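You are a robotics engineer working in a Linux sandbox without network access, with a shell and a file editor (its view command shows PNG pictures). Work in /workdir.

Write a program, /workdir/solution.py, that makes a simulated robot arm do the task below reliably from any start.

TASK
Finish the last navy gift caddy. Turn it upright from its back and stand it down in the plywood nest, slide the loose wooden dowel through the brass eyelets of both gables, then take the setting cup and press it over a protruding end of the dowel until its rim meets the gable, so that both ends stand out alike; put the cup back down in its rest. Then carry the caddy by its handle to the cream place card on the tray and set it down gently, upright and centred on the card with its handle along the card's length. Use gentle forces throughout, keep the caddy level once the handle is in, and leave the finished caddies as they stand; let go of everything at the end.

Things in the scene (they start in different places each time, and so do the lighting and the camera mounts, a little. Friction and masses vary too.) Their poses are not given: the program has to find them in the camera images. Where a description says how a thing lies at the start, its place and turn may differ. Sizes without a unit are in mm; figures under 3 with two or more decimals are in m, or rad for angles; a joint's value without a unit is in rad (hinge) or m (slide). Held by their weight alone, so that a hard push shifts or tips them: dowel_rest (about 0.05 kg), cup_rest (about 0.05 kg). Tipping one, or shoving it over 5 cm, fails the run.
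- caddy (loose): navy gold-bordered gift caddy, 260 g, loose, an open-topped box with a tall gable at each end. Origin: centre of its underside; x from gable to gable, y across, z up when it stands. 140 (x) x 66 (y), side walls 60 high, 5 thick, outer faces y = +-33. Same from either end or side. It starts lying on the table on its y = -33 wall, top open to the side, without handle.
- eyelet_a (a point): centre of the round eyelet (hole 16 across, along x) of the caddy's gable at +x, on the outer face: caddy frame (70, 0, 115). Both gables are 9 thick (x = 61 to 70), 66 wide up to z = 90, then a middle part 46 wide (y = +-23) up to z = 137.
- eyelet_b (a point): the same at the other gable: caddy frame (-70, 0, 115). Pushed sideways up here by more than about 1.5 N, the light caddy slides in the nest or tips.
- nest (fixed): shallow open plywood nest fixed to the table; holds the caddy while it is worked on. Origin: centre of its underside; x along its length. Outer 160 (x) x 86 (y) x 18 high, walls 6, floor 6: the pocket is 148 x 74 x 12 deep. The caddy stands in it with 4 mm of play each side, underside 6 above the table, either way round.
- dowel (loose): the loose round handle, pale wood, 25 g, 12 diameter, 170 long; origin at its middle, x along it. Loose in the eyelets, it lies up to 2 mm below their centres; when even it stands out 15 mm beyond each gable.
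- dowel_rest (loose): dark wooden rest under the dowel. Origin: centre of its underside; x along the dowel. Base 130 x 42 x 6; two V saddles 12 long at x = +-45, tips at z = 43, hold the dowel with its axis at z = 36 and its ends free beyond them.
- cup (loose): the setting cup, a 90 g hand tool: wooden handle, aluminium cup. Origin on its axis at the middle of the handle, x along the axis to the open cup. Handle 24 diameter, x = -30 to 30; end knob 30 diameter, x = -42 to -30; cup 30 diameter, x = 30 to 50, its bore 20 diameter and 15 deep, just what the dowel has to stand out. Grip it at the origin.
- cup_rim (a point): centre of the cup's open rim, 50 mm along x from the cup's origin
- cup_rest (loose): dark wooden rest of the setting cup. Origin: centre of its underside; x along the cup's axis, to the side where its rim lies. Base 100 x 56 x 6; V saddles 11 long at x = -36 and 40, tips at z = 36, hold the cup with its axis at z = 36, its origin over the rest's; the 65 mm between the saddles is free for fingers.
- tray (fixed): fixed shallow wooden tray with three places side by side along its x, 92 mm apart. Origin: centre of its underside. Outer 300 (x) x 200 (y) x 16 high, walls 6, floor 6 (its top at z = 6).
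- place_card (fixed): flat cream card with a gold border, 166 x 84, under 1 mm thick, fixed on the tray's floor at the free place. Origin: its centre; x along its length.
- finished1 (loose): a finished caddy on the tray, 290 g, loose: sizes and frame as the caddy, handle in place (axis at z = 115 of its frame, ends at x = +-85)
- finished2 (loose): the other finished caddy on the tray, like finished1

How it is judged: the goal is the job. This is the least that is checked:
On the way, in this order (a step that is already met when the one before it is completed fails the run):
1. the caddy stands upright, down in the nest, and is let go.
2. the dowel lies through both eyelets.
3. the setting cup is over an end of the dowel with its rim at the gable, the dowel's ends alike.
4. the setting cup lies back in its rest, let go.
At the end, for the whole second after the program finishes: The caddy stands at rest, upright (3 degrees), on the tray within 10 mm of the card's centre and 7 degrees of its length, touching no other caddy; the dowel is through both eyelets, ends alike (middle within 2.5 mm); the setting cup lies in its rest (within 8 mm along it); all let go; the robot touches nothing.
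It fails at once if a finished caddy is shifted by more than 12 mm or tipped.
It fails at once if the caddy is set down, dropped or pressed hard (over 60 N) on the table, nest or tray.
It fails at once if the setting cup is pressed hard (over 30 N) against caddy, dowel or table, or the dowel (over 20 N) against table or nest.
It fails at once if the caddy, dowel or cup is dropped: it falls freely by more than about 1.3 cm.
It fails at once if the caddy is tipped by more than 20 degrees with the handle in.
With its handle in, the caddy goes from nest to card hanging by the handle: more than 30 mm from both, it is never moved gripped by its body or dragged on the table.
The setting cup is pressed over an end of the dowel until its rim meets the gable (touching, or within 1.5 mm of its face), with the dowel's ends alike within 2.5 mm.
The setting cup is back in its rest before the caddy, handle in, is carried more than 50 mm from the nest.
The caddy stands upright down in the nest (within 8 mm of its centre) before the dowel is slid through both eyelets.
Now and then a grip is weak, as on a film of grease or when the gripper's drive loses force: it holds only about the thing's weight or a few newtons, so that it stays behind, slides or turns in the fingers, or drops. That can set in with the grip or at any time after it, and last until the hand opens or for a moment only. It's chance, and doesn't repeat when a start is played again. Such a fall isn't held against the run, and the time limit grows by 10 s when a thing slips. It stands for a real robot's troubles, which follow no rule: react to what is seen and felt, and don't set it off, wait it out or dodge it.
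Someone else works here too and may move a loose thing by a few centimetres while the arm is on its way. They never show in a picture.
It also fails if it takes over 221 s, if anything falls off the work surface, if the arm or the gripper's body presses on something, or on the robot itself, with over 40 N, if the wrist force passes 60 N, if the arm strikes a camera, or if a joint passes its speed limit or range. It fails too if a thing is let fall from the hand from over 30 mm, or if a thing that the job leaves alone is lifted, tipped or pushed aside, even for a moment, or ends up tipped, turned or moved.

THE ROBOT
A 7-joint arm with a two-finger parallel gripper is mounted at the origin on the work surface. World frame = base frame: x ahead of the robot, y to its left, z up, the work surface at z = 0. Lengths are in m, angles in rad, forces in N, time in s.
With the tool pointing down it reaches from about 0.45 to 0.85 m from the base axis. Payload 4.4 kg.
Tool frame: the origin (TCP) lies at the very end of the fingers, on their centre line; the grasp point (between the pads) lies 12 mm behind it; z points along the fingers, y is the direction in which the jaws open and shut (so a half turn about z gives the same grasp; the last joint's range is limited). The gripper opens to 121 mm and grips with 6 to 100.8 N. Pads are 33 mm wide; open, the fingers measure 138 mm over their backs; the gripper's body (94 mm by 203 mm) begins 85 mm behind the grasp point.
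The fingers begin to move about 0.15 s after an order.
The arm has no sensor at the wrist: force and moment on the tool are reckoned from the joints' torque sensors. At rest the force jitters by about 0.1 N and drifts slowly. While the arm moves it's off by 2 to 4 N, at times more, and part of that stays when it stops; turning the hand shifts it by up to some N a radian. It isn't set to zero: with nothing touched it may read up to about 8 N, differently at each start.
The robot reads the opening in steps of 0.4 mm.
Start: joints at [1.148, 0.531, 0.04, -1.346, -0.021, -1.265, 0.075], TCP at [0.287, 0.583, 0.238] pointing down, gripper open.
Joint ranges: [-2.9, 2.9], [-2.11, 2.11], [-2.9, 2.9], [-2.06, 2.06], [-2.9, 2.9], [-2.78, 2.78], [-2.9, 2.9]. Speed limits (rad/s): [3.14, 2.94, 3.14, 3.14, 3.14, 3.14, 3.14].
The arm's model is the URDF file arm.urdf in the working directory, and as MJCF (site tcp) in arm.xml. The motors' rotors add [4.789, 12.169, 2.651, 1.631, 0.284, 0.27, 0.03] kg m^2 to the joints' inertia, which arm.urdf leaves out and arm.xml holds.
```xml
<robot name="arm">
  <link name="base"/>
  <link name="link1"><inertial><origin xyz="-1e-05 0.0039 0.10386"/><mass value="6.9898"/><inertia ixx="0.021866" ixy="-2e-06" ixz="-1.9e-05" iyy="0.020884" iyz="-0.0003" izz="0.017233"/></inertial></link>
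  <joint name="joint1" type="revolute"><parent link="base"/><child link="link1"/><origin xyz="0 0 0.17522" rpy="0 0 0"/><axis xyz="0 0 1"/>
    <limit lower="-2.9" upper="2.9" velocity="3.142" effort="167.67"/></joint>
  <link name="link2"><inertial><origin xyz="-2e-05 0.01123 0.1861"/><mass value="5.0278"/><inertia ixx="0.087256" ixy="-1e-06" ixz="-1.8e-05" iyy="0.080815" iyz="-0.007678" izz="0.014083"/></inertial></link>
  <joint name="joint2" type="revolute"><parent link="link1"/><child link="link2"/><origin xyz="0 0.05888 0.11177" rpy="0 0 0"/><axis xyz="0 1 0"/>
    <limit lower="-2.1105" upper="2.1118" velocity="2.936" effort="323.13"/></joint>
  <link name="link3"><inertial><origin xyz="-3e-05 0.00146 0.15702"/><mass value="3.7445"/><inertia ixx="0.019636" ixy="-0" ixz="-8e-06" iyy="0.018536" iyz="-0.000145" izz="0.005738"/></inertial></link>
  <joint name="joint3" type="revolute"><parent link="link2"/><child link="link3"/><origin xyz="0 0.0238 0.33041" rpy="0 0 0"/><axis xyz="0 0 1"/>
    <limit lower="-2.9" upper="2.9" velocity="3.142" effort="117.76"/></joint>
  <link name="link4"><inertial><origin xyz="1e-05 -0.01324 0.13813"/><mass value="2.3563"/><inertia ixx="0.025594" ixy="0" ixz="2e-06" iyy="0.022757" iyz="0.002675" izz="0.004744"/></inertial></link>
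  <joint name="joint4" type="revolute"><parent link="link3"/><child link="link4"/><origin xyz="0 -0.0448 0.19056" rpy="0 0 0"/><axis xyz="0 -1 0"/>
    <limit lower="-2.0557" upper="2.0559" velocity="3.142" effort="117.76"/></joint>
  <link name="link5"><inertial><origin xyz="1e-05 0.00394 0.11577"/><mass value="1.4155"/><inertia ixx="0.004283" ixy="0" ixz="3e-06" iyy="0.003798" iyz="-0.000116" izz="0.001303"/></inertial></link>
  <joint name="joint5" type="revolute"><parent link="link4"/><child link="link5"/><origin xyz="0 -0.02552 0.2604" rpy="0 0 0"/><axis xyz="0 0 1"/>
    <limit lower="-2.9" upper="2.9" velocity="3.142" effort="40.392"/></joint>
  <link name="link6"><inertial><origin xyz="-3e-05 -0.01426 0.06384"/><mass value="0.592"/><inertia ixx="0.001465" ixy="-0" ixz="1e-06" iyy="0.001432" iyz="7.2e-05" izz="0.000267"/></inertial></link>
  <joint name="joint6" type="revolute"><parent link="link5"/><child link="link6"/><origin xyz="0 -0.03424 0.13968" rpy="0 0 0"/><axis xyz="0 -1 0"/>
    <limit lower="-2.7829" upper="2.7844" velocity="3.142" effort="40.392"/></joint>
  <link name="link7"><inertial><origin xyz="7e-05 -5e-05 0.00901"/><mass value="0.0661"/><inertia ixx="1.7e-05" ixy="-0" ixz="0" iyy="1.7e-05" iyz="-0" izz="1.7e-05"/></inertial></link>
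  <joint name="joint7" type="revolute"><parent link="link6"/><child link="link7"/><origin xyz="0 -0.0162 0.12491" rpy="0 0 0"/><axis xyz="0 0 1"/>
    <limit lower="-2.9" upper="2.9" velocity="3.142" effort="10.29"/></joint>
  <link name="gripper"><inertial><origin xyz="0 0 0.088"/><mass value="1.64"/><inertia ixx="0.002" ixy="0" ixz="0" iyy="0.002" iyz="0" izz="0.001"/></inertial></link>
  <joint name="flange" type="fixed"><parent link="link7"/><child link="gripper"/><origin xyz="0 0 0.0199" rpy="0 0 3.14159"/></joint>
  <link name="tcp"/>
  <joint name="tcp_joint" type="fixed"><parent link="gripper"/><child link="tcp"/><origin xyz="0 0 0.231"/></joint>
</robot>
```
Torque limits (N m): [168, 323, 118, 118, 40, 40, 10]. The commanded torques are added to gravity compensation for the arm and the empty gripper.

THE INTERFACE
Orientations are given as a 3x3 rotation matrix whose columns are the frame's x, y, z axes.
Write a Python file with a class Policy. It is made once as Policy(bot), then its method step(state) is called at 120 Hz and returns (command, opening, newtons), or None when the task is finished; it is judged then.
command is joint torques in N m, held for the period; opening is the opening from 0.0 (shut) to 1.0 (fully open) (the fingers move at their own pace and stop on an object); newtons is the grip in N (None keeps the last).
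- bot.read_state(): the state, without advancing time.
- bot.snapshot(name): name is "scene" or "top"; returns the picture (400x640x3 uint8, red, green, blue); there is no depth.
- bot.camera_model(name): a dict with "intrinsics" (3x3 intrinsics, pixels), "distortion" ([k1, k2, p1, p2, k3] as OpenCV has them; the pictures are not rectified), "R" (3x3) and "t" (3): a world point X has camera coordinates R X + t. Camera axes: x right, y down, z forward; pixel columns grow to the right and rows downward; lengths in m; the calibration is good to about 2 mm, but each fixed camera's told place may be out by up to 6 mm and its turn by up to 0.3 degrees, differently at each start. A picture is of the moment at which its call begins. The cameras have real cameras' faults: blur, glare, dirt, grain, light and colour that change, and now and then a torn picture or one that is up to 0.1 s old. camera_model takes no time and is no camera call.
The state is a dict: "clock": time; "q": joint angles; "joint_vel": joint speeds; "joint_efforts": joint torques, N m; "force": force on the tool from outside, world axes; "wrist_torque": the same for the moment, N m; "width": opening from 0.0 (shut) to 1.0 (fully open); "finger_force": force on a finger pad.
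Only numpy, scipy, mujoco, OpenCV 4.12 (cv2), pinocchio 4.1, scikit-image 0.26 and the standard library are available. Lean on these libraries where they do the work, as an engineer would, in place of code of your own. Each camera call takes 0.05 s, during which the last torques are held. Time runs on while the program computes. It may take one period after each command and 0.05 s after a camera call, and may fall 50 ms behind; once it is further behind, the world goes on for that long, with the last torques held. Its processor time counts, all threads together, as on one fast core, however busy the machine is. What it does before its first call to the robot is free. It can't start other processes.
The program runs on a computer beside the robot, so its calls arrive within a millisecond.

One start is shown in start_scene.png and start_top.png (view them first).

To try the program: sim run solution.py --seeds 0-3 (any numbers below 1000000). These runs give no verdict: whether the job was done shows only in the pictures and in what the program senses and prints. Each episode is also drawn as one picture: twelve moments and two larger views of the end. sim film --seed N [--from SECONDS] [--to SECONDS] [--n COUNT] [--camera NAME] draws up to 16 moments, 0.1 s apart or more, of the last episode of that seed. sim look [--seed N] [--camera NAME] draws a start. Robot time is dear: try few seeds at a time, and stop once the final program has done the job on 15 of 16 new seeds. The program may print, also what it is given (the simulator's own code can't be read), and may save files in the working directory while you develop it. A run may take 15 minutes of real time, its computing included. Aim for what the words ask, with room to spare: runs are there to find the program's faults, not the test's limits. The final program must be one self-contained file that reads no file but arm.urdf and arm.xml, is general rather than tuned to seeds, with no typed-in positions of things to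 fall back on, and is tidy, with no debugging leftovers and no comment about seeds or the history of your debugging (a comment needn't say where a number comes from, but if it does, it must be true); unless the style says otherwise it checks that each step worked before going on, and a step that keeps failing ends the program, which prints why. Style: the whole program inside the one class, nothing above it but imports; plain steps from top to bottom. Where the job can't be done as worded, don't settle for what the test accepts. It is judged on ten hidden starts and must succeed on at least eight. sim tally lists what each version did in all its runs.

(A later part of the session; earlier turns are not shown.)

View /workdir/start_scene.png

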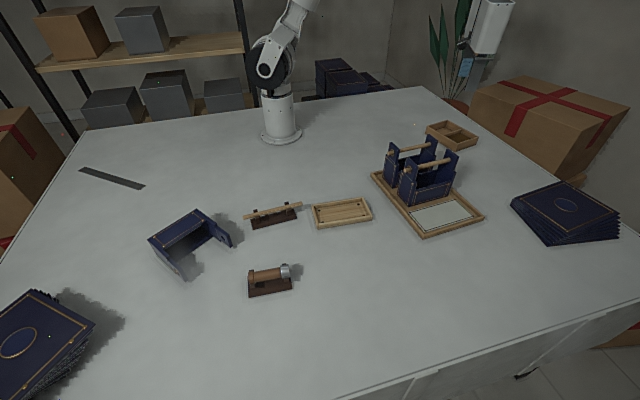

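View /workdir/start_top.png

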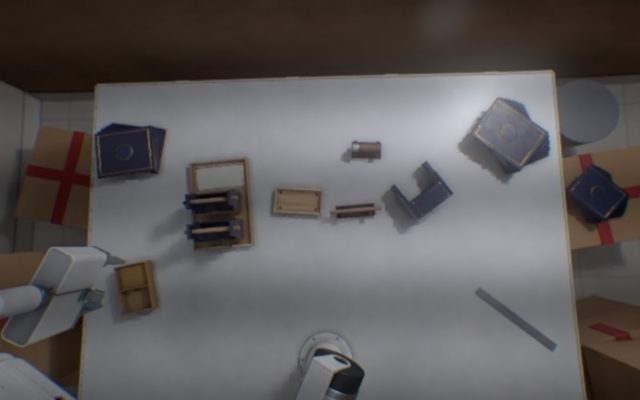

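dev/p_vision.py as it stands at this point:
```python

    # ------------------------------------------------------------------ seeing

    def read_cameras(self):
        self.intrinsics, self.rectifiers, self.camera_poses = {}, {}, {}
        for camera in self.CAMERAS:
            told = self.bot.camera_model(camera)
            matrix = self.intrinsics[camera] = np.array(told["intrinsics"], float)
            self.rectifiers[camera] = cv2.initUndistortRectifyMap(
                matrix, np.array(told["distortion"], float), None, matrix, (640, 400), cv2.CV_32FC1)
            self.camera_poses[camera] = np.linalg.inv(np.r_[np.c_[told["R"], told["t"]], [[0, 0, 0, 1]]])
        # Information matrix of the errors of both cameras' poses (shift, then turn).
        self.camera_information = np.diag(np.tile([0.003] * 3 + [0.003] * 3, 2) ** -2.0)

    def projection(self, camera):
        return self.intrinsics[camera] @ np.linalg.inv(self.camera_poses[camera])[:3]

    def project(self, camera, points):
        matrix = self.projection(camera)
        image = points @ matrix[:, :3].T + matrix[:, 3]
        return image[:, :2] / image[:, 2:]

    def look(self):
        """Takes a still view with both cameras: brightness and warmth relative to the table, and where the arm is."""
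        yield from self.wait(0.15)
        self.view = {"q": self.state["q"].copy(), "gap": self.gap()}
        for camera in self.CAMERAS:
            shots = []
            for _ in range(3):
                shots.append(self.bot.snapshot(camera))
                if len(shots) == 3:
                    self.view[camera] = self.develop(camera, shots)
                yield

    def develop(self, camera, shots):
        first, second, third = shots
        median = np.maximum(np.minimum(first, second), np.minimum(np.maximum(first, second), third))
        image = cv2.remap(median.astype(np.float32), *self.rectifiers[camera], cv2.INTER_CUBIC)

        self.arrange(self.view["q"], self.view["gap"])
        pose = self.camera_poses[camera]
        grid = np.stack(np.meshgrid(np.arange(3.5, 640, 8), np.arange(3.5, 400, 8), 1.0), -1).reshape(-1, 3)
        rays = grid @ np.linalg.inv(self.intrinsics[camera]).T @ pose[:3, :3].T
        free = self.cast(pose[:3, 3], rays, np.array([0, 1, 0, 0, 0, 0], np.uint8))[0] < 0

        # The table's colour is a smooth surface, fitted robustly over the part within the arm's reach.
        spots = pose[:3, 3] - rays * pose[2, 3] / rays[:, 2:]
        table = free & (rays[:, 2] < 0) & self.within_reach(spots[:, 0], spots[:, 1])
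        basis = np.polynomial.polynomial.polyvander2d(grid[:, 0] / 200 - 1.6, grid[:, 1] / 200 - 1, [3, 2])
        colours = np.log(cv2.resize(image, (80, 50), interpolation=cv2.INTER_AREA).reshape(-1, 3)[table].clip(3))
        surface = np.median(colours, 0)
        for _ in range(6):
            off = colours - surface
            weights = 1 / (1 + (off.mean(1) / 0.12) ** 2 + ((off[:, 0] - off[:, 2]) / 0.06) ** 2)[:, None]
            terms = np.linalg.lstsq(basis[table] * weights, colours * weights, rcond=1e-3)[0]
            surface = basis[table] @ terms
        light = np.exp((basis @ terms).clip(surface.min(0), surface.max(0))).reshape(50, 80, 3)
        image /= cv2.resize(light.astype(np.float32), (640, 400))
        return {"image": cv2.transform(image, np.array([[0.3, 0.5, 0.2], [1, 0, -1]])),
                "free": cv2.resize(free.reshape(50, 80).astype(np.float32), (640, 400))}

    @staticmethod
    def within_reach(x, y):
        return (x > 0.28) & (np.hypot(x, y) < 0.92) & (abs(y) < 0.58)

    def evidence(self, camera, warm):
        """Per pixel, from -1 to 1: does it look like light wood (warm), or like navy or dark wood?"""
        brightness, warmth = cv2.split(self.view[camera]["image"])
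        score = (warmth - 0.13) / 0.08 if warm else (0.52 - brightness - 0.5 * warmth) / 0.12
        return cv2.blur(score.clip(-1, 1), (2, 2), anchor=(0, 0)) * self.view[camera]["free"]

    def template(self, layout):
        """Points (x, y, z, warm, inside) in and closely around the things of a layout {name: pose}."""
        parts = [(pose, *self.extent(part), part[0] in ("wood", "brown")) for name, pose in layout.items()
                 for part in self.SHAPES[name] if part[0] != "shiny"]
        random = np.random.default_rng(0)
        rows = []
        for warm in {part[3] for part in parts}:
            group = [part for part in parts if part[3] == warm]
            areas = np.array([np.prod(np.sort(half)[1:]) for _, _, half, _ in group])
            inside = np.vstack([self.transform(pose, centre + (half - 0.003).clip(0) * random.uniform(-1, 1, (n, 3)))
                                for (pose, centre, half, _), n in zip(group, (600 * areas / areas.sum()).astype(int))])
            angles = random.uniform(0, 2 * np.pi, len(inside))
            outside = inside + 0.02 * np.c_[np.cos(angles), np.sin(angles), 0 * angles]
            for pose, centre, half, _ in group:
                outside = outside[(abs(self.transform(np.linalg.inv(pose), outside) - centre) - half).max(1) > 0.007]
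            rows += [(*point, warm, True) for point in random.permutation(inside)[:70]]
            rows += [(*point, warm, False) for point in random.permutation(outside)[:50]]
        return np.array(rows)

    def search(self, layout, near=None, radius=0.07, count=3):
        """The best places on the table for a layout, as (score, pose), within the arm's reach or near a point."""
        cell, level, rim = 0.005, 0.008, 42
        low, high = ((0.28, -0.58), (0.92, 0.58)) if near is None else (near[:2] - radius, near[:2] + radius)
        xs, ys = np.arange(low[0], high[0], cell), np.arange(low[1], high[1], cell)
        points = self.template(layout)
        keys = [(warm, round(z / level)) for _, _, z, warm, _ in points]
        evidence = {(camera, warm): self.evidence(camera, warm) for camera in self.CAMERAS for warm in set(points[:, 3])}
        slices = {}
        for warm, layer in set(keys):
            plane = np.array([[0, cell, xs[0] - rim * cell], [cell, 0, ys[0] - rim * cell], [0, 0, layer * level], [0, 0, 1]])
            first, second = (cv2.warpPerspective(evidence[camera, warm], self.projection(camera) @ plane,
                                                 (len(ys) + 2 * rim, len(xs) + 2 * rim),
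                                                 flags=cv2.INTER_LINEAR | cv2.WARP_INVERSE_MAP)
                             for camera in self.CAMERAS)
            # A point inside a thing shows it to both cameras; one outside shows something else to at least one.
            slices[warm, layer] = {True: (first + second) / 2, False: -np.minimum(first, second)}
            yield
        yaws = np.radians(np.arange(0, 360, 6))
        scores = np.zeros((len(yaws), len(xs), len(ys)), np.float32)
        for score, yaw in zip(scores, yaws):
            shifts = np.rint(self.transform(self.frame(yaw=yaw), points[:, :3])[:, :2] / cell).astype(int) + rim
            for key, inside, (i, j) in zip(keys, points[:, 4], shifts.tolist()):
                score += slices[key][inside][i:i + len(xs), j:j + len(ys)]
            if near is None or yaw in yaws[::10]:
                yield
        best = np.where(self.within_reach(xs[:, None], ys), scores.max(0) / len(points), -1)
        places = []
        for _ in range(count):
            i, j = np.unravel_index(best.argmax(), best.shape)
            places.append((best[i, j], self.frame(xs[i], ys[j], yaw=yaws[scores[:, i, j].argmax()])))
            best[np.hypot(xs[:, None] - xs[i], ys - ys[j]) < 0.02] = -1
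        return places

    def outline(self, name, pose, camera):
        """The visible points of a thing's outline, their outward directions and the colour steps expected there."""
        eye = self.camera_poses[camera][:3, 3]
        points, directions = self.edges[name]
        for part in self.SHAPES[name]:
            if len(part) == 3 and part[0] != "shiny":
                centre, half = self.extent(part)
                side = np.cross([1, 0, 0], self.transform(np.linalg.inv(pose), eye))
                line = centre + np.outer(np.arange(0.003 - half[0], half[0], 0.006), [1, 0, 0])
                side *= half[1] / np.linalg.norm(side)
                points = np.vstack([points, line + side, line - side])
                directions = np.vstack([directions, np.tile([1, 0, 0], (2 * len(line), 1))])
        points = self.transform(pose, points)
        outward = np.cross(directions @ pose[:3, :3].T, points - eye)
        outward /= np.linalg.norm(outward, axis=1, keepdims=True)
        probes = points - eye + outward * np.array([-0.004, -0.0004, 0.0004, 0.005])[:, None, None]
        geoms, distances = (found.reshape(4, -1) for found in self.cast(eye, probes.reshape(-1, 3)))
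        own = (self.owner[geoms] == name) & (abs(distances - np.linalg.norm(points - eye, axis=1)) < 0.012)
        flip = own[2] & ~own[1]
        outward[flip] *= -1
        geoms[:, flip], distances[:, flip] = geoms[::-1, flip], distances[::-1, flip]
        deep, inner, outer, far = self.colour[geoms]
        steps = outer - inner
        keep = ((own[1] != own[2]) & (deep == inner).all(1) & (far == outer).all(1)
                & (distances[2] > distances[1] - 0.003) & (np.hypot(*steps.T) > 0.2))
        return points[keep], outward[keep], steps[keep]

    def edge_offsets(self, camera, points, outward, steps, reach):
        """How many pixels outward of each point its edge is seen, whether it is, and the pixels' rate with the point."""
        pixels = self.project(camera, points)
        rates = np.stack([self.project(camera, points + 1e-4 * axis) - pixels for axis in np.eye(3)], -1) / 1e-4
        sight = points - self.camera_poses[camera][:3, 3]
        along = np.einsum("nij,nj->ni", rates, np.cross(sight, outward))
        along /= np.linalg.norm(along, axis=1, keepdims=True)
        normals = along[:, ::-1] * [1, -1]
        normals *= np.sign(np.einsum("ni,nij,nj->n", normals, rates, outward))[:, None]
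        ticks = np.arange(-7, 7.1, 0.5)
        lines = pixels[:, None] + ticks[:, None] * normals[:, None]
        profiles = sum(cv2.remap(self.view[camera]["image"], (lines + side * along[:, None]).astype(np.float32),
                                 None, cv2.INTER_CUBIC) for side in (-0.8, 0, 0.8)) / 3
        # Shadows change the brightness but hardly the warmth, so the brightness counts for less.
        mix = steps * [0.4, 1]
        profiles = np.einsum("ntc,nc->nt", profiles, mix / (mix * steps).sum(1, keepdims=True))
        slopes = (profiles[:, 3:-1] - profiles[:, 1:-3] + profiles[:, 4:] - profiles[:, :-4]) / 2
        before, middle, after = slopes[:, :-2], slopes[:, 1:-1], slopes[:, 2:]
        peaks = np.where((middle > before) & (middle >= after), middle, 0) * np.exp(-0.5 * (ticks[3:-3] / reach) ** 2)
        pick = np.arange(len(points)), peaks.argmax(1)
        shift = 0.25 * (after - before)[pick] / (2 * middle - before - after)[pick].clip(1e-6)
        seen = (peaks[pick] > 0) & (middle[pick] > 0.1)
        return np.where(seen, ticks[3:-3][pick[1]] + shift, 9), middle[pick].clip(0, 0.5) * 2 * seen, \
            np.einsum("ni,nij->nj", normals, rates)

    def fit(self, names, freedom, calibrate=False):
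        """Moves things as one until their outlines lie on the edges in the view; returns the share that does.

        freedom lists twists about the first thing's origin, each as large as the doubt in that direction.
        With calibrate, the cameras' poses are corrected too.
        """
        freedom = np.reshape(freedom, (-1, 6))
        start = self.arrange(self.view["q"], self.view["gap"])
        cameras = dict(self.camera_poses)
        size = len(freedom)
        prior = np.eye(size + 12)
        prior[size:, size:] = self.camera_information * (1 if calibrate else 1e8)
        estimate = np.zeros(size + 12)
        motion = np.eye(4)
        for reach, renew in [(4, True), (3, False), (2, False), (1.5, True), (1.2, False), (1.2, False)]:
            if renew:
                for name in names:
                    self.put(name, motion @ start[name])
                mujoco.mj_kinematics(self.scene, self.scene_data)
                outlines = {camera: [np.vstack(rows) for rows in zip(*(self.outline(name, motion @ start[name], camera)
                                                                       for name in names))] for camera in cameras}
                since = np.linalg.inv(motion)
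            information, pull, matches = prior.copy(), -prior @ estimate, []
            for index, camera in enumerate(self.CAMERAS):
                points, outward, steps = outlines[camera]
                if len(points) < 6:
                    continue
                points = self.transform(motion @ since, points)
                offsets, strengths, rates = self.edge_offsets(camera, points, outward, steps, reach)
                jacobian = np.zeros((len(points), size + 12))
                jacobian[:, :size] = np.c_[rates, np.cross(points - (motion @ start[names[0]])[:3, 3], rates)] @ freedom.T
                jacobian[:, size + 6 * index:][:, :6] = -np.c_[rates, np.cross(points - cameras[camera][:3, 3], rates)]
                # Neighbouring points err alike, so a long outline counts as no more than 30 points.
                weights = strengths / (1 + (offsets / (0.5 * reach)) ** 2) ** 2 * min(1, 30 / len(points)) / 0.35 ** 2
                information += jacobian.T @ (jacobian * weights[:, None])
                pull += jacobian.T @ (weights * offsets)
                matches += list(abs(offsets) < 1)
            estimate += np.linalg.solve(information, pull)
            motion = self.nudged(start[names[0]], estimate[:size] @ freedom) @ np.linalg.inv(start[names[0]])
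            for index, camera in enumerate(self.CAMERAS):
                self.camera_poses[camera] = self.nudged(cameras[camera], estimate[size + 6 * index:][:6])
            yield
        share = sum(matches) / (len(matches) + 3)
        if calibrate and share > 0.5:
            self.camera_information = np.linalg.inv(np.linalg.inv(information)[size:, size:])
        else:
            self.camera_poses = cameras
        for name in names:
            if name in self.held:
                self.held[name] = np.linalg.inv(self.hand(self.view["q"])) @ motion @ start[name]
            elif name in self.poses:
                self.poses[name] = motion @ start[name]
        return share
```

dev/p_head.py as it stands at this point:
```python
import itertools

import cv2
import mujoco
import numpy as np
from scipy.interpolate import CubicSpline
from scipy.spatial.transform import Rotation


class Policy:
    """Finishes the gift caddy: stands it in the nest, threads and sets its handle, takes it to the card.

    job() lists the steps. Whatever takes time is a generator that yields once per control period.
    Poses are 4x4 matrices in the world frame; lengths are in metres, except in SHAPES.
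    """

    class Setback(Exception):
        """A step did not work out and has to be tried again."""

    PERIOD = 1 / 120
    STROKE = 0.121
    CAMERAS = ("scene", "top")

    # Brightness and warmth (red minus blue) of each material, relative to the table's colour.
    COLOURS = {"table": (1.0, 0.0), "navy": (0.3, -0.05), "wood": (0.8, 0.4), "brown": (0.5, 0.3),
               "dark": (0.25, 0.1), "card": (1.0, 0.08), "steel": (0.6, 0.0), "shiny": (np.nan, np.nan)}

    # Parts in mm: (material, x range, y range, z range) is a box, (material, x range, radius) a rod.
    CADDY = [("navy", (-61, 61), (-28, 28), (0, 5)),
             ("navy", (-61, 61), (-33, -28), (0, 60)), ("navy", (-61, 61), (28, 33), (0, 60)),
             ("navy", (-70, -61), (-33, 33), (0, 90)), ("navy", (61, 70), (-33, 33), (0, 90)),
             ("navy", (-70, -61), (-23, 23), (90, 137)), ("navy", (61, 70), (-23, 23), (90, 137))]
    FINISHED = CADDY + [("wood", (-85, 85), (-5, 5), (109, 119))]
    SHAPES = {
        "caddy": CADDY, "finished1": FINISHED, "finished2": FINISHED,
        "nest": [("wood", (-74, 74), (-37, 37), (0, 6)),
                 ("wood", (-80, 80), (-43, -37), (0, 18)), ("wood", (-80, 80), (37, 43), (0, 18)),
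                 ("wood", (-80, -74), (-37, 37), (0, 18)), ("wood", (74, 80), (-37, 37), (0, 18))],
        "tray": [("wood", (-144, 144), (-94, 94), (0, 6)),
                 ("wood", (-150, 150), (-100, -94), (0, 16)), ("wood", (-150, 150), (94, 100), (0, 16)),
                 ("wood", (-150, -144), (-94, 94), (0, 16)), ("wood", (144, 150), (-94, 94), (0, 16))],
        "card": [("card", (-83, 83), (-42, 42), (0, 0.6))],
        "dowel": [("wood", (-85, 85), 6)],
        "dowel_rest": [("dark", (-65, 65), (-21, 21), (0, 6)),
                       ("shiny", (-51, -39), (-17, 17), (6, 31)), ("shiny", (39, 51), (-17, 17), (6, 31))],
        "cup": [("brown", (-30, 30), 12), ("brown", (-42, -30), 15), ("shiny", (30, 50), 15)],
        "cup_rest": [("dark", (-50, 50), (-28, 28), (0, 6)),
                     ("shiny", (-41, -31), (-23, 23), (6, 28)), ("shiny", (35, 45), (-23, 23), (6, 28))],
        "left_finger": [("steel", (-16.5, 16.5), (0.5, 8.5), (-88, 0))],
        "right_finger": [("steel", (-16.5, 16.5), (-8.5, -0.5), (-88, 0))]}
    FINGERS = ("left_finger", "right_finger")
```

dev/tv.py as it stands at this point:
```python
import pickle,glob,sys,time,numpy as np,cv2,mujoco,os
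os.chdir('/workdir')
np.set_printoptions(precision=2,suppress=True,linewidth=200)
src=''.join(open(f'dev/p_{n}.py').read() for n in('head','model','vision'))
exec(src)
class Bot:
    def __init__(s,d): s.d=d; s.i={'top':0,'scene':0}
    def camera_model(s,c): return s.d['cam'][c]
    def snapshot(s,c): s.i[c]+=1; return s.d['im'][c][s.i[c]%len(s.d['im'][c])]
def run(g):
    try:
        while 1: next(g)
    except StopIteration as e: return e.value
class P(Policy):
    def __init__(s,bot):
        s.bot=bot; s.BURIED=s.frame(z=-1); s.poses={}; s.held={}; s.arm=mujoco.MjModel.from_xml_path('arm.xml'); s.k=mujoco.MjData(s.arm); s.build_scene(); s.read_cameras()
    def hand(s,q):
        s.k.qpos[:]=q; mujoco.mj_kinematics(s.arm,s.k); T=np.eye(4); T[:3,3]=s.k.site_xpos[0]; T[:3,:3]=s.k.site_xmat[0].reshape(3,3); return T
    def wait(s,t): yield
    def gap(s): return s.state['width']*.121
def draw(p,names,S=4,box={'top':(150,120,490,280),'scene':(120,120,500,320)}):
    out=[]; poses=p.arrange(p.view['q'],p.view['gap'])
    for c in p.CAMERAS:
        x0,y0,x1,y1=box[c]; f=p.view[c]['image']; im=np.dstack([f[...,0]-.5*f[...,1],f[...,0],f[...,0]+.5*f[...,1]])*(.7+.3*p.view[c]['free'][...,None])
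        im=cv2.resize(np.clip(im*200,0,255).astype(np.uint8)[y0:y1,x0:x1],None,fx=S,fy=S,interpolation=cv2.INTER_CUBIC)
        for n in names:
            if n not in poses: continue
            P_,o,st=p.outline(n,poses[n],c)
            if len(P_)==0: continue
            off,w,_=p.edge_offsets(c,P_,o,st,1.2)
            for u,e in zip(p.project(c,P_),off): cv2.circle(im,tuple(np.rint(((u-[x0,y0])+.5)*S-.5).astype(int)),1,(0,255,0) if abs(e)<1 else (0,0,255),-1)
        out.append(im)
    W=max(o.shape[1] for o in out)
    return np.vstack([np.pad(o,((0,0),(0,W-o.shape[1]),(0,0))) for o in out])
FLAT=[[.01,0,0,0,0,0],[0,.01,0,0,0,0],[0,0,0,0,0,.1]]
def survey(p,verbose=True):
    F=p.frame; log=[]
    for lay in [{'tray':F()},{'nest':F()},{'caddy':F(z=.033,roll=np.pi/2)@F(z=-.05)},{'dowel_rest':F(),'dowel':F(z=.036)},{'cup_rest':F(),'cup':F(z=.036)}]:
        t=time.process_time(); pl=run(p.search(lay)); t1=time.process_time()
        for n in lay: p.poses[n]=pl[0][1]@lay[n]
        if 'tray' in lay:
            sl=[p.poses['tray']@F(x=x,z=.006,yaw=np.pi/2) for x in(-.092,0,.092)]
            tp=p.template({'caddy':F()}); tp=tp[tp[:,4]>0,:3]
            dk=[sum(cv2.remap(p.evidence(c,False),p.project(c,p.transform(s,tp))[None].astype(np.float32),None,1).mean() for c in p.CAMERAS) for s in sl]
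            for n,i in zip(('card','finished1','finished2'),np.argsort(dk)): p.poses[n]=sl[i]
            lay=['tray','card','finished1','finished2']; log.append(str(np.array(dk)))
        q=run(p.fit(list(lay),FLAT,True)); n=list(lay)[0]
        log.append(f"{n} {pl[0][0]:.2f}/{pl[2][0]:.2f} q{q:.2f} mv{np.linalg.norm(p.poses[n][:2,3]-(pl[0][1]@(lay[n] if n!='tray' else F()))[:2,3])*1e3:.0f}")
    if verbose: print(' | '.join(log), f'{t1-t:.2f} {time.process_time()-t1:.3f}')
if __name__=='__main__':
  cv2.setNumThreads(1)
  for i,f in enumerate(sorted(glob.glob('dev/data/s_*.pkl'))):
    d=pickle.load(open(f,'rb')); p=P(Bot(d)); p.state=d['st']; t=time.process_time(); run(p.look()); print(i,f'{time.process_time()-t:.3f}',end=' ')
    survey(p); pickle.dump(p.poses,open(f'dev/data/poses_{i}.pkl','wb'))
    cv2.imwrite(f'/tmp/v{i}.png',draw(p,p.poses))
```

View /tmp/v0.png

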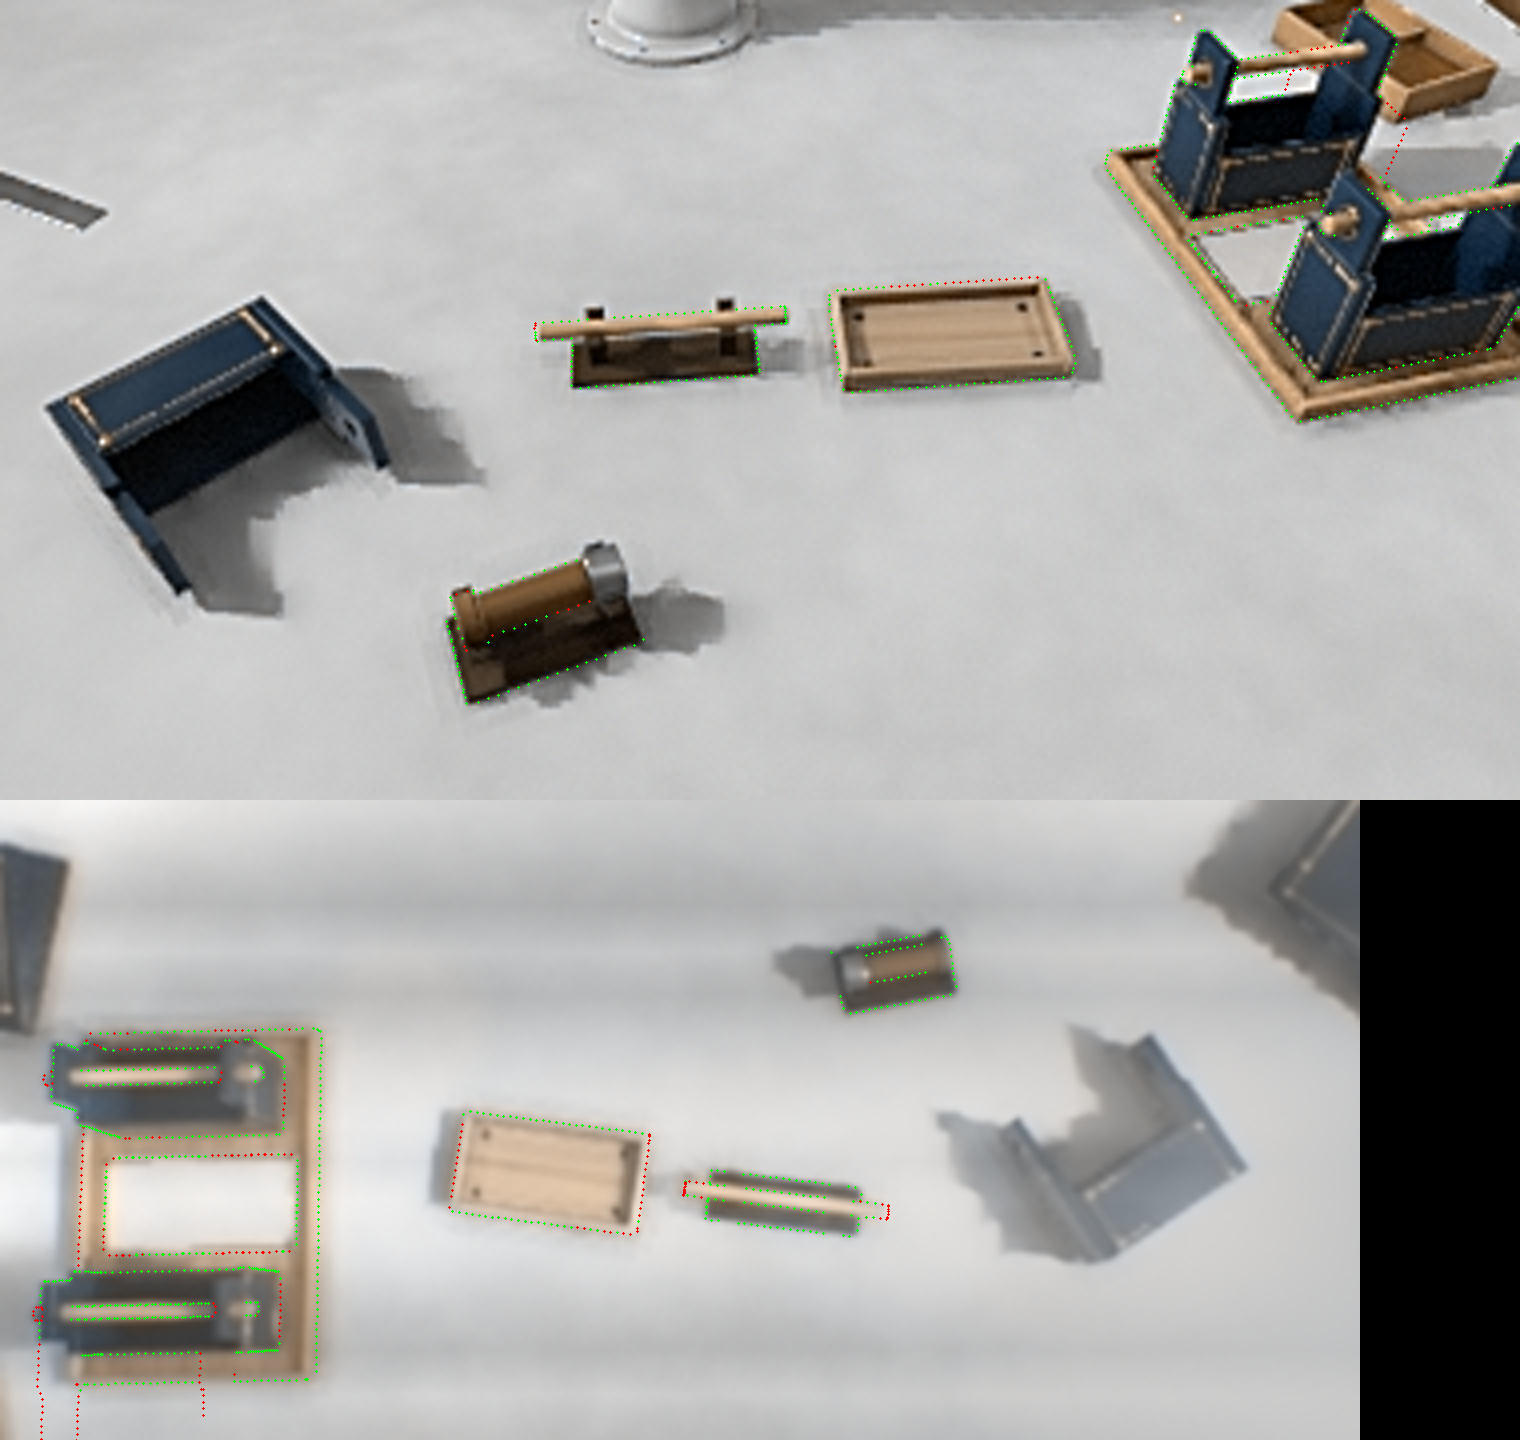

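```bash
cd /workdir/dev; python - <<'E'
s=open('p_vision.py').read()
def rep(a,b):
    global s
    assert s.count(a)==1,a
    s=s.replace(a,b)
a=s.index("    def evidence"); b=s.index("    def template")
s=s[:a]+'''    def evidence(self, camera):
        """Per pixel, from -1 to 1: is there something dark (navy, dark wood), or warm (light wood), not in the model?"""
        brightness, warmth = cv2.split(self.view[camera]["image"])
        known = self.colour[self.cast(self.camera_poses[camera][:3, 3], self.sight_lines(camera, 4)[1])[0]]
        maps = []
        for score, explained in [((0.56 - brightness - warmth.clip(-1, 0) - 0.5 * warmth.clip(0)) / 0.2, known[:, 0] < 0.4),
                                 ((warmth - 0.13) / 0.1, known[:, 1] > 0.2)]:
            explained = cv2.resize(explained.reshape(100, 160).astype(np.float32), (640, 400))
            maps.append((score.clip(-1, 1) - 1.5 * explained).clip(-1) * self.view[camera]["free"])
        return maps

    def sight_lines(self, camera, pitch):
        """A grid of pixels and the directions in which they look."""
        first = (pitch - 1) / 2
        grid = np.stack(np.meshgrid(np.arange(first, 640, pitch), np.arange(first, 400, pitch), 1.0), -1).reshape(-1, 3)
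        return grid, grid @ np.linalg.inv(self.projection(camera)[:, :3]).T

'''+s[b:]
rep('''        grid = np.stack(np.meshgrid(np.arange(3.5, 640, 8), np.arange(3.5, 400, 8), 1.0), -1).reshape(-1, 3)
        rays = grid @ np.linalg.inv(self.intrinsics[camera]).T @ pose[:3, :3].T
''','''        grid, rays = self.sight_lines(camera, 8)
''')
rep('''            for pose, centre, half, _ in group:
                outside = outside[(abs(self.transform(np.linalg.inv(pose), outside) - centre) - half).max(1) > 0.007]
''','''            outside = outside[cdist(outside[:, :2], inside[:, :2]).min(1) > 0.011]
''')
rep('''        keys = [(warm, round(z / level)) for _, _, z, warm, _ in points]
        evidence = {(camera, warm): self.evidence(camera, warm) for camera in self.CAMERAS for warm in set(points[:, 3])}
''','''        keys = [(int(warm), round(z / level)) for _, _, z, warm, _ in points]
''')
rep("evidence[camera, warm]","evidence[camera][warm]")
rep("def search(self, layout, near=None, radius=0.07, count=3):","def search(self, layout, evidence, near, radius):")
rep("range(count)","range(3)")
rep("cell, level, rim = 0.005, 0.008, 42","cell, level, rim = 0.005, 0.008, 44")
rep('''    def outline(self''','''    def find(self, layouts, near=None, radius=0.06, calibrate=False):
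        """Finds whichever layout {name: pose} of some things shows best in the view; returns whether one does."""
        names = {name for layout in layouts for name in layout}
        before, cameras = dict(self.poses), (dict(self.camera_poses), self.camera_information)
        others = self.poses = {name: pose for name, pose in before.items() if name not in names}
        self.arrange(self.view["q"], self.view["gap"])
        evidence = {}
        for camera in self.CAMERAS:
            evidence[camera] = self.evidence(camera)
            yield
        candidates = []
        for layout in layouts:
            for score, place in (yield from self.search(layout, evidence, near, radius)):
                candidates.append((score, {name: place @ pose for name, pose in layout.items()}))
        candidates.sort(key=lambda candidate: -candidate[0])
        results = []
        for score, poses in candidates[:6]:
            if score > candidates[0][0] - 0.15:
                self.poses = {**others, **poses}
                share = yield from self.fit(list(poses), self.SLIDING, calibrate)
                results.append((share + score, share, self.poses, self.camera_poses, self.camera_information))
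                self.camera_poses, self.camera_information = dict(cameras[0]), cameras[1]
        merit, share, *best = max(results, key=lambda result: result[0])
        self.note("find", list(layouts[0]), [(round(r[1], 2), round(float(r[0] - r[1]), 2)) for r in results]) #DBG
        if share < 0.5 or merit < 0.8:
            self.poses = before
            return False
        self.poses, self.camera_poses, self.camera_information = best
        return True

    def outline(self''')
# swell parameter
rep("        prior = np.eye(size + 12)\n        prior[size:, size:] = self.camera_information * (1 if calibrate else 1e8)\n        estimate = np.zeros(size + 12)",
"        # The unknowns: the things' motion, the cameras' errors, and how much blur swells the outline in each camera.\n        prior = block_diag(np.eye(size), self.camera_information * (1 if calibrate else 1e8), np.eye(2) / 0.3 ** 2)\n        estimate = np.zeros(len(prior))")
rep("jacobian = np.zeros((len(points), size + 12))","offsets -= estimate[index - 2]\n                jacobian = np.zeros((len(points), len(prior)))\n                jacobian[:, index - 2] = 1")
rep("np.linalg.inv(information)[size:, size:]","np.linalg.inv(information)[size:-2, size:-2]")
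open('p_vision.py','w').write(s)
s=open('p_head.py').read()
rep("from scipy.spatial.transform","from scipy.linalg import block_diag\nfrom scipy.spatial.distance import cdist\nfrom scipy.spatial.transform")
s+='''
    SLIDING = np.diag([0.01, 0.01, 0, 0, 0, 0.1])[[0, 1, 5]]
'''
open('p_head.py','w').write(s)
s=open('tv.py').read()
a=s.index("def survey"); b=s.index("if __name__")
s=s[:a]+'''def survey(p):
    F=p.frame; t=time.process_time()
    sl=[F(x=x,z=.006,yaw=np.pi/2) for x in(-.092,0,.092)]
    trays=[dict(zip(('tray','card','finished1','finished2'),[F()]+sl[i:]+sl[:i])) for i in (0,1)]
    for lay in [trays,[{'nest':F()}],[{'cup_rest':F(),'cup':F(z=.036)}],[{'dowel_rest':F(),'dowel':F(z=.036)}],[{'caddy':F(z=.033,roll=np.pi/2)@F(z=-.05)}]]:
        if not run(p.find(lay,calibrate=True)): print('FAILED')
    print(f'{time.process_time()-t:.2f}')
P.note=lambda s,*a:print(a[1][0],*[f'{x:.2f}/{y:.2f}' for x,y in a[2]],end=' | ')
'''+s[b:]
open('tv.py','w').write(s)
E
OMP_NUM_THREADS=1 python tv.py
```

```text
0 0.026 tray 0.86/0.39 0.54/0.34 0.17/0.33 0.33/0.31 0.36/0.30 0.38/0.29 | nest 0.80/0.86 | cup_rest 0.88/0.72 0.71/0.60 | dowel_rest 0.85/0.68 0.59/0.61 0.55/0.56 | caddy 0.63/0.51 0.17/0.44 0.20/0.43 | 1.27
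1 0.028 tray 0.83/0.41 0.51/0.37 0.18/0.32 0.80/0.31 0.42/0.30 0.18/0.30 | nest 0.94/0.84 0.62/0.71 0.90/0.69 | cup_rest 0.93/0.58 0.68/0.48 0.75/0.47 | dowel_rest 0.84/0.69 0.56/0.58 0.52/0.57 | caddy 0.81/0.55 0.43/0.47 0.21/0.46 | 1.37
2 0.020 tray 0.11/0.33 0.79/0.32 0.11/0.30 0.09/0.27 0.12/0.26 0.33/0.26 | nest 0.80/0.85 | cup_rest 0.92/0.75 0.62/0.65 | dowel_rest 0.97/0.69 0.60/0.59 0.56/0.58 | caddy 0.75/0.61 0.33/0.53 0.49/0.53 | 1.19
3 0.021 tray 0.52/0.33 0.16/0.32 0.13/0.31 0.13/0.31 0.79/0.31 0.14/0.27 | nest 0.90/0.89 | cup_rest 0.91/0.63 0.63/0.55 | dowel_rest 0.90/0.67 0.55/0.56 0.57/0.55 | caddy 0.85/0.65 0.55/0.54 | 1.20
4 0.021 tray 0.77/0.34 0.48/0.32 0.12/0.31 0.18/0.30 0.21/0.29 0.77/0.29 | nest 0.91/0.89 | cup_rest 0.91/0.73 0.67/0.59 0.62/0.59 | dowel_rest 0.79/0.76 0.65/0.65 0.60/0.62 | caddy 0.88/0.70 0.42/0.58 0.87/0.56 | 1.21
5 0.021 tray 0.10/0.29 0.09/0.28 0.73/0.28 0.52/0.28 0.11/0.27 0.11/0.25 | nest 0.84/0.85 | cup_rest 0.88/0.70 0.62/0.61 | dowel_rest 0.83/0.68 0.59/0.58 0.59/0.56 | caddy 0.90/0.56 0.47/0.55 0.56/0.54 | 1.24
6 0.021 tray 0.78/0.35 0.47/0.33 0.09/0.32 0.21/0.32 0.12/0.29 0.09/0.28 | nest 0.97/0.85 0.62/0.70 | cup_rest 0.94/0.69 0.72/0.55 0.53/0.55 | dowel_rest 0.81/0.76 0.82/0.64 0.61/0.63 | caddy 0.84/0.66 0.33/0.56 | 1.37
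7 0.030 tray 0.83/0.34 0.11/0.32 0.37/0.31 0.16/0.30 0.45/0.28 0.14/0.27 | nest 0.79/0.91 | cup_rest 0.93/0.74 0.62/0.64 0.61/0.59 | dowel_rest 0.77/0.72 0.55/0.64 0.55/0.63 | caddy 0.86/0.69 | 1.25
8 0.021 tray 0.73/0.28 0.31/0.28 0.14/0.25 0.12/0.24 0.10/0.24 0.09/0.23 | nest 0.48/0.64 0.37/0.52 0.14/0.50 | FAILED
cup_rest 0.96/0.74 0.72/0.61 | dowel_rest 0.76/0.72 0.70/0.64 0.53/0.57 | caddy 0.83/0.70 0.48/0.58 | 1.35
9 0.026 tray 0.81/0.40 0.45/0.35 0.51/0.34 0.81/0.34 0.10/0.34 0.14/0.32 | nest 0.89/0.91 | cup_rest 0.92/0.73 0.67/0.61 0.47/0.58 | dowel_rest 0.91/0.80 0.62/0.70 | caddy 0.77/0.69 0.54/0.59 0.44/0.56 | 1.36
10 0.025 tray 0.83/0.37 0.47/0.33 0.15/0.31 0.12/0.31 0.17/0.28 0.41/0.28 | nest 0.89/0.93 | cup_rest 0.94/0.79 | dowel_rest 0.94/0.77 0.59/0.64 0.54/0.62 | caddy 0.74/0.65 0.42/0.58 0.34/0.53 | 1.26
11 0.022 tray 0.79/0.36 0.55/0.32 0.10/0.31 0.48/0.30 0.11/0.29 0.08/0.27 | nest 0.91/0.92 | cup_rest 0.93/0.73 0.67/0.60 0.60/0.60 | dowel_rest 0.83/0.78 0.62/0.69 0.63/0.64 | caddy 0.84/0.66 0.49/0.58 | 1.30
12 0.021 tray 0.78/0.29 0.26/0.27 0.57/0.27 0.15/0.27 0.12/0.26 0.13/0.25 | nest 0.84/0.91 | cup_rest 0.88/0.76 0.62/0.66 | dowel_rest 0.82/0.73 0.77/0.65 | caddy 0.92/0.65 0.40/0.60 0.44/0.56 | 1.19
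13 0.021 tray 0.76/0.30 0.12/0.30 0.17/0.29 0.46/0.29 0.53/0.28 0.25/0.26 | nest 0.95/0.88 | cup_rest 0.89/0.68 0.65/0.57 0.51/0.55 | dowel_rest 0.86/0.70 0.59/0.59 0.59/0.59 | caddy 0.87/0.68 0.47/0.60 0.58/0.57 | 1.23
14 0.021 tray 0.81/0.35 0.53/0.31 0.17/0.30 0.24/0.28 0.29/0.28 0.18/0.28 | nest 0.77/0.77 0.69/0.63 | cup_rest 0.93/0.74 | dowel_rest 0.90/0.72 0.61/0.65 0.56/0.58 | caddy 0.88/0.64 0.22/0.62 0.52/0.53 | 1.41
15 0.022 tray 0.81/0.41 0.25/0.33 0.51/0.33 0.39/0.32 0.18/0.31 0.22/0.28 | nest 0.87/0.90 | cup_rest 0.94/0.69 0.64/0.56 0.71/0.56 | dowel_rest 0.90/0.74 0.54/0.63 0.57/0.59 | caddy 0.74/0.69 | 1.30
```

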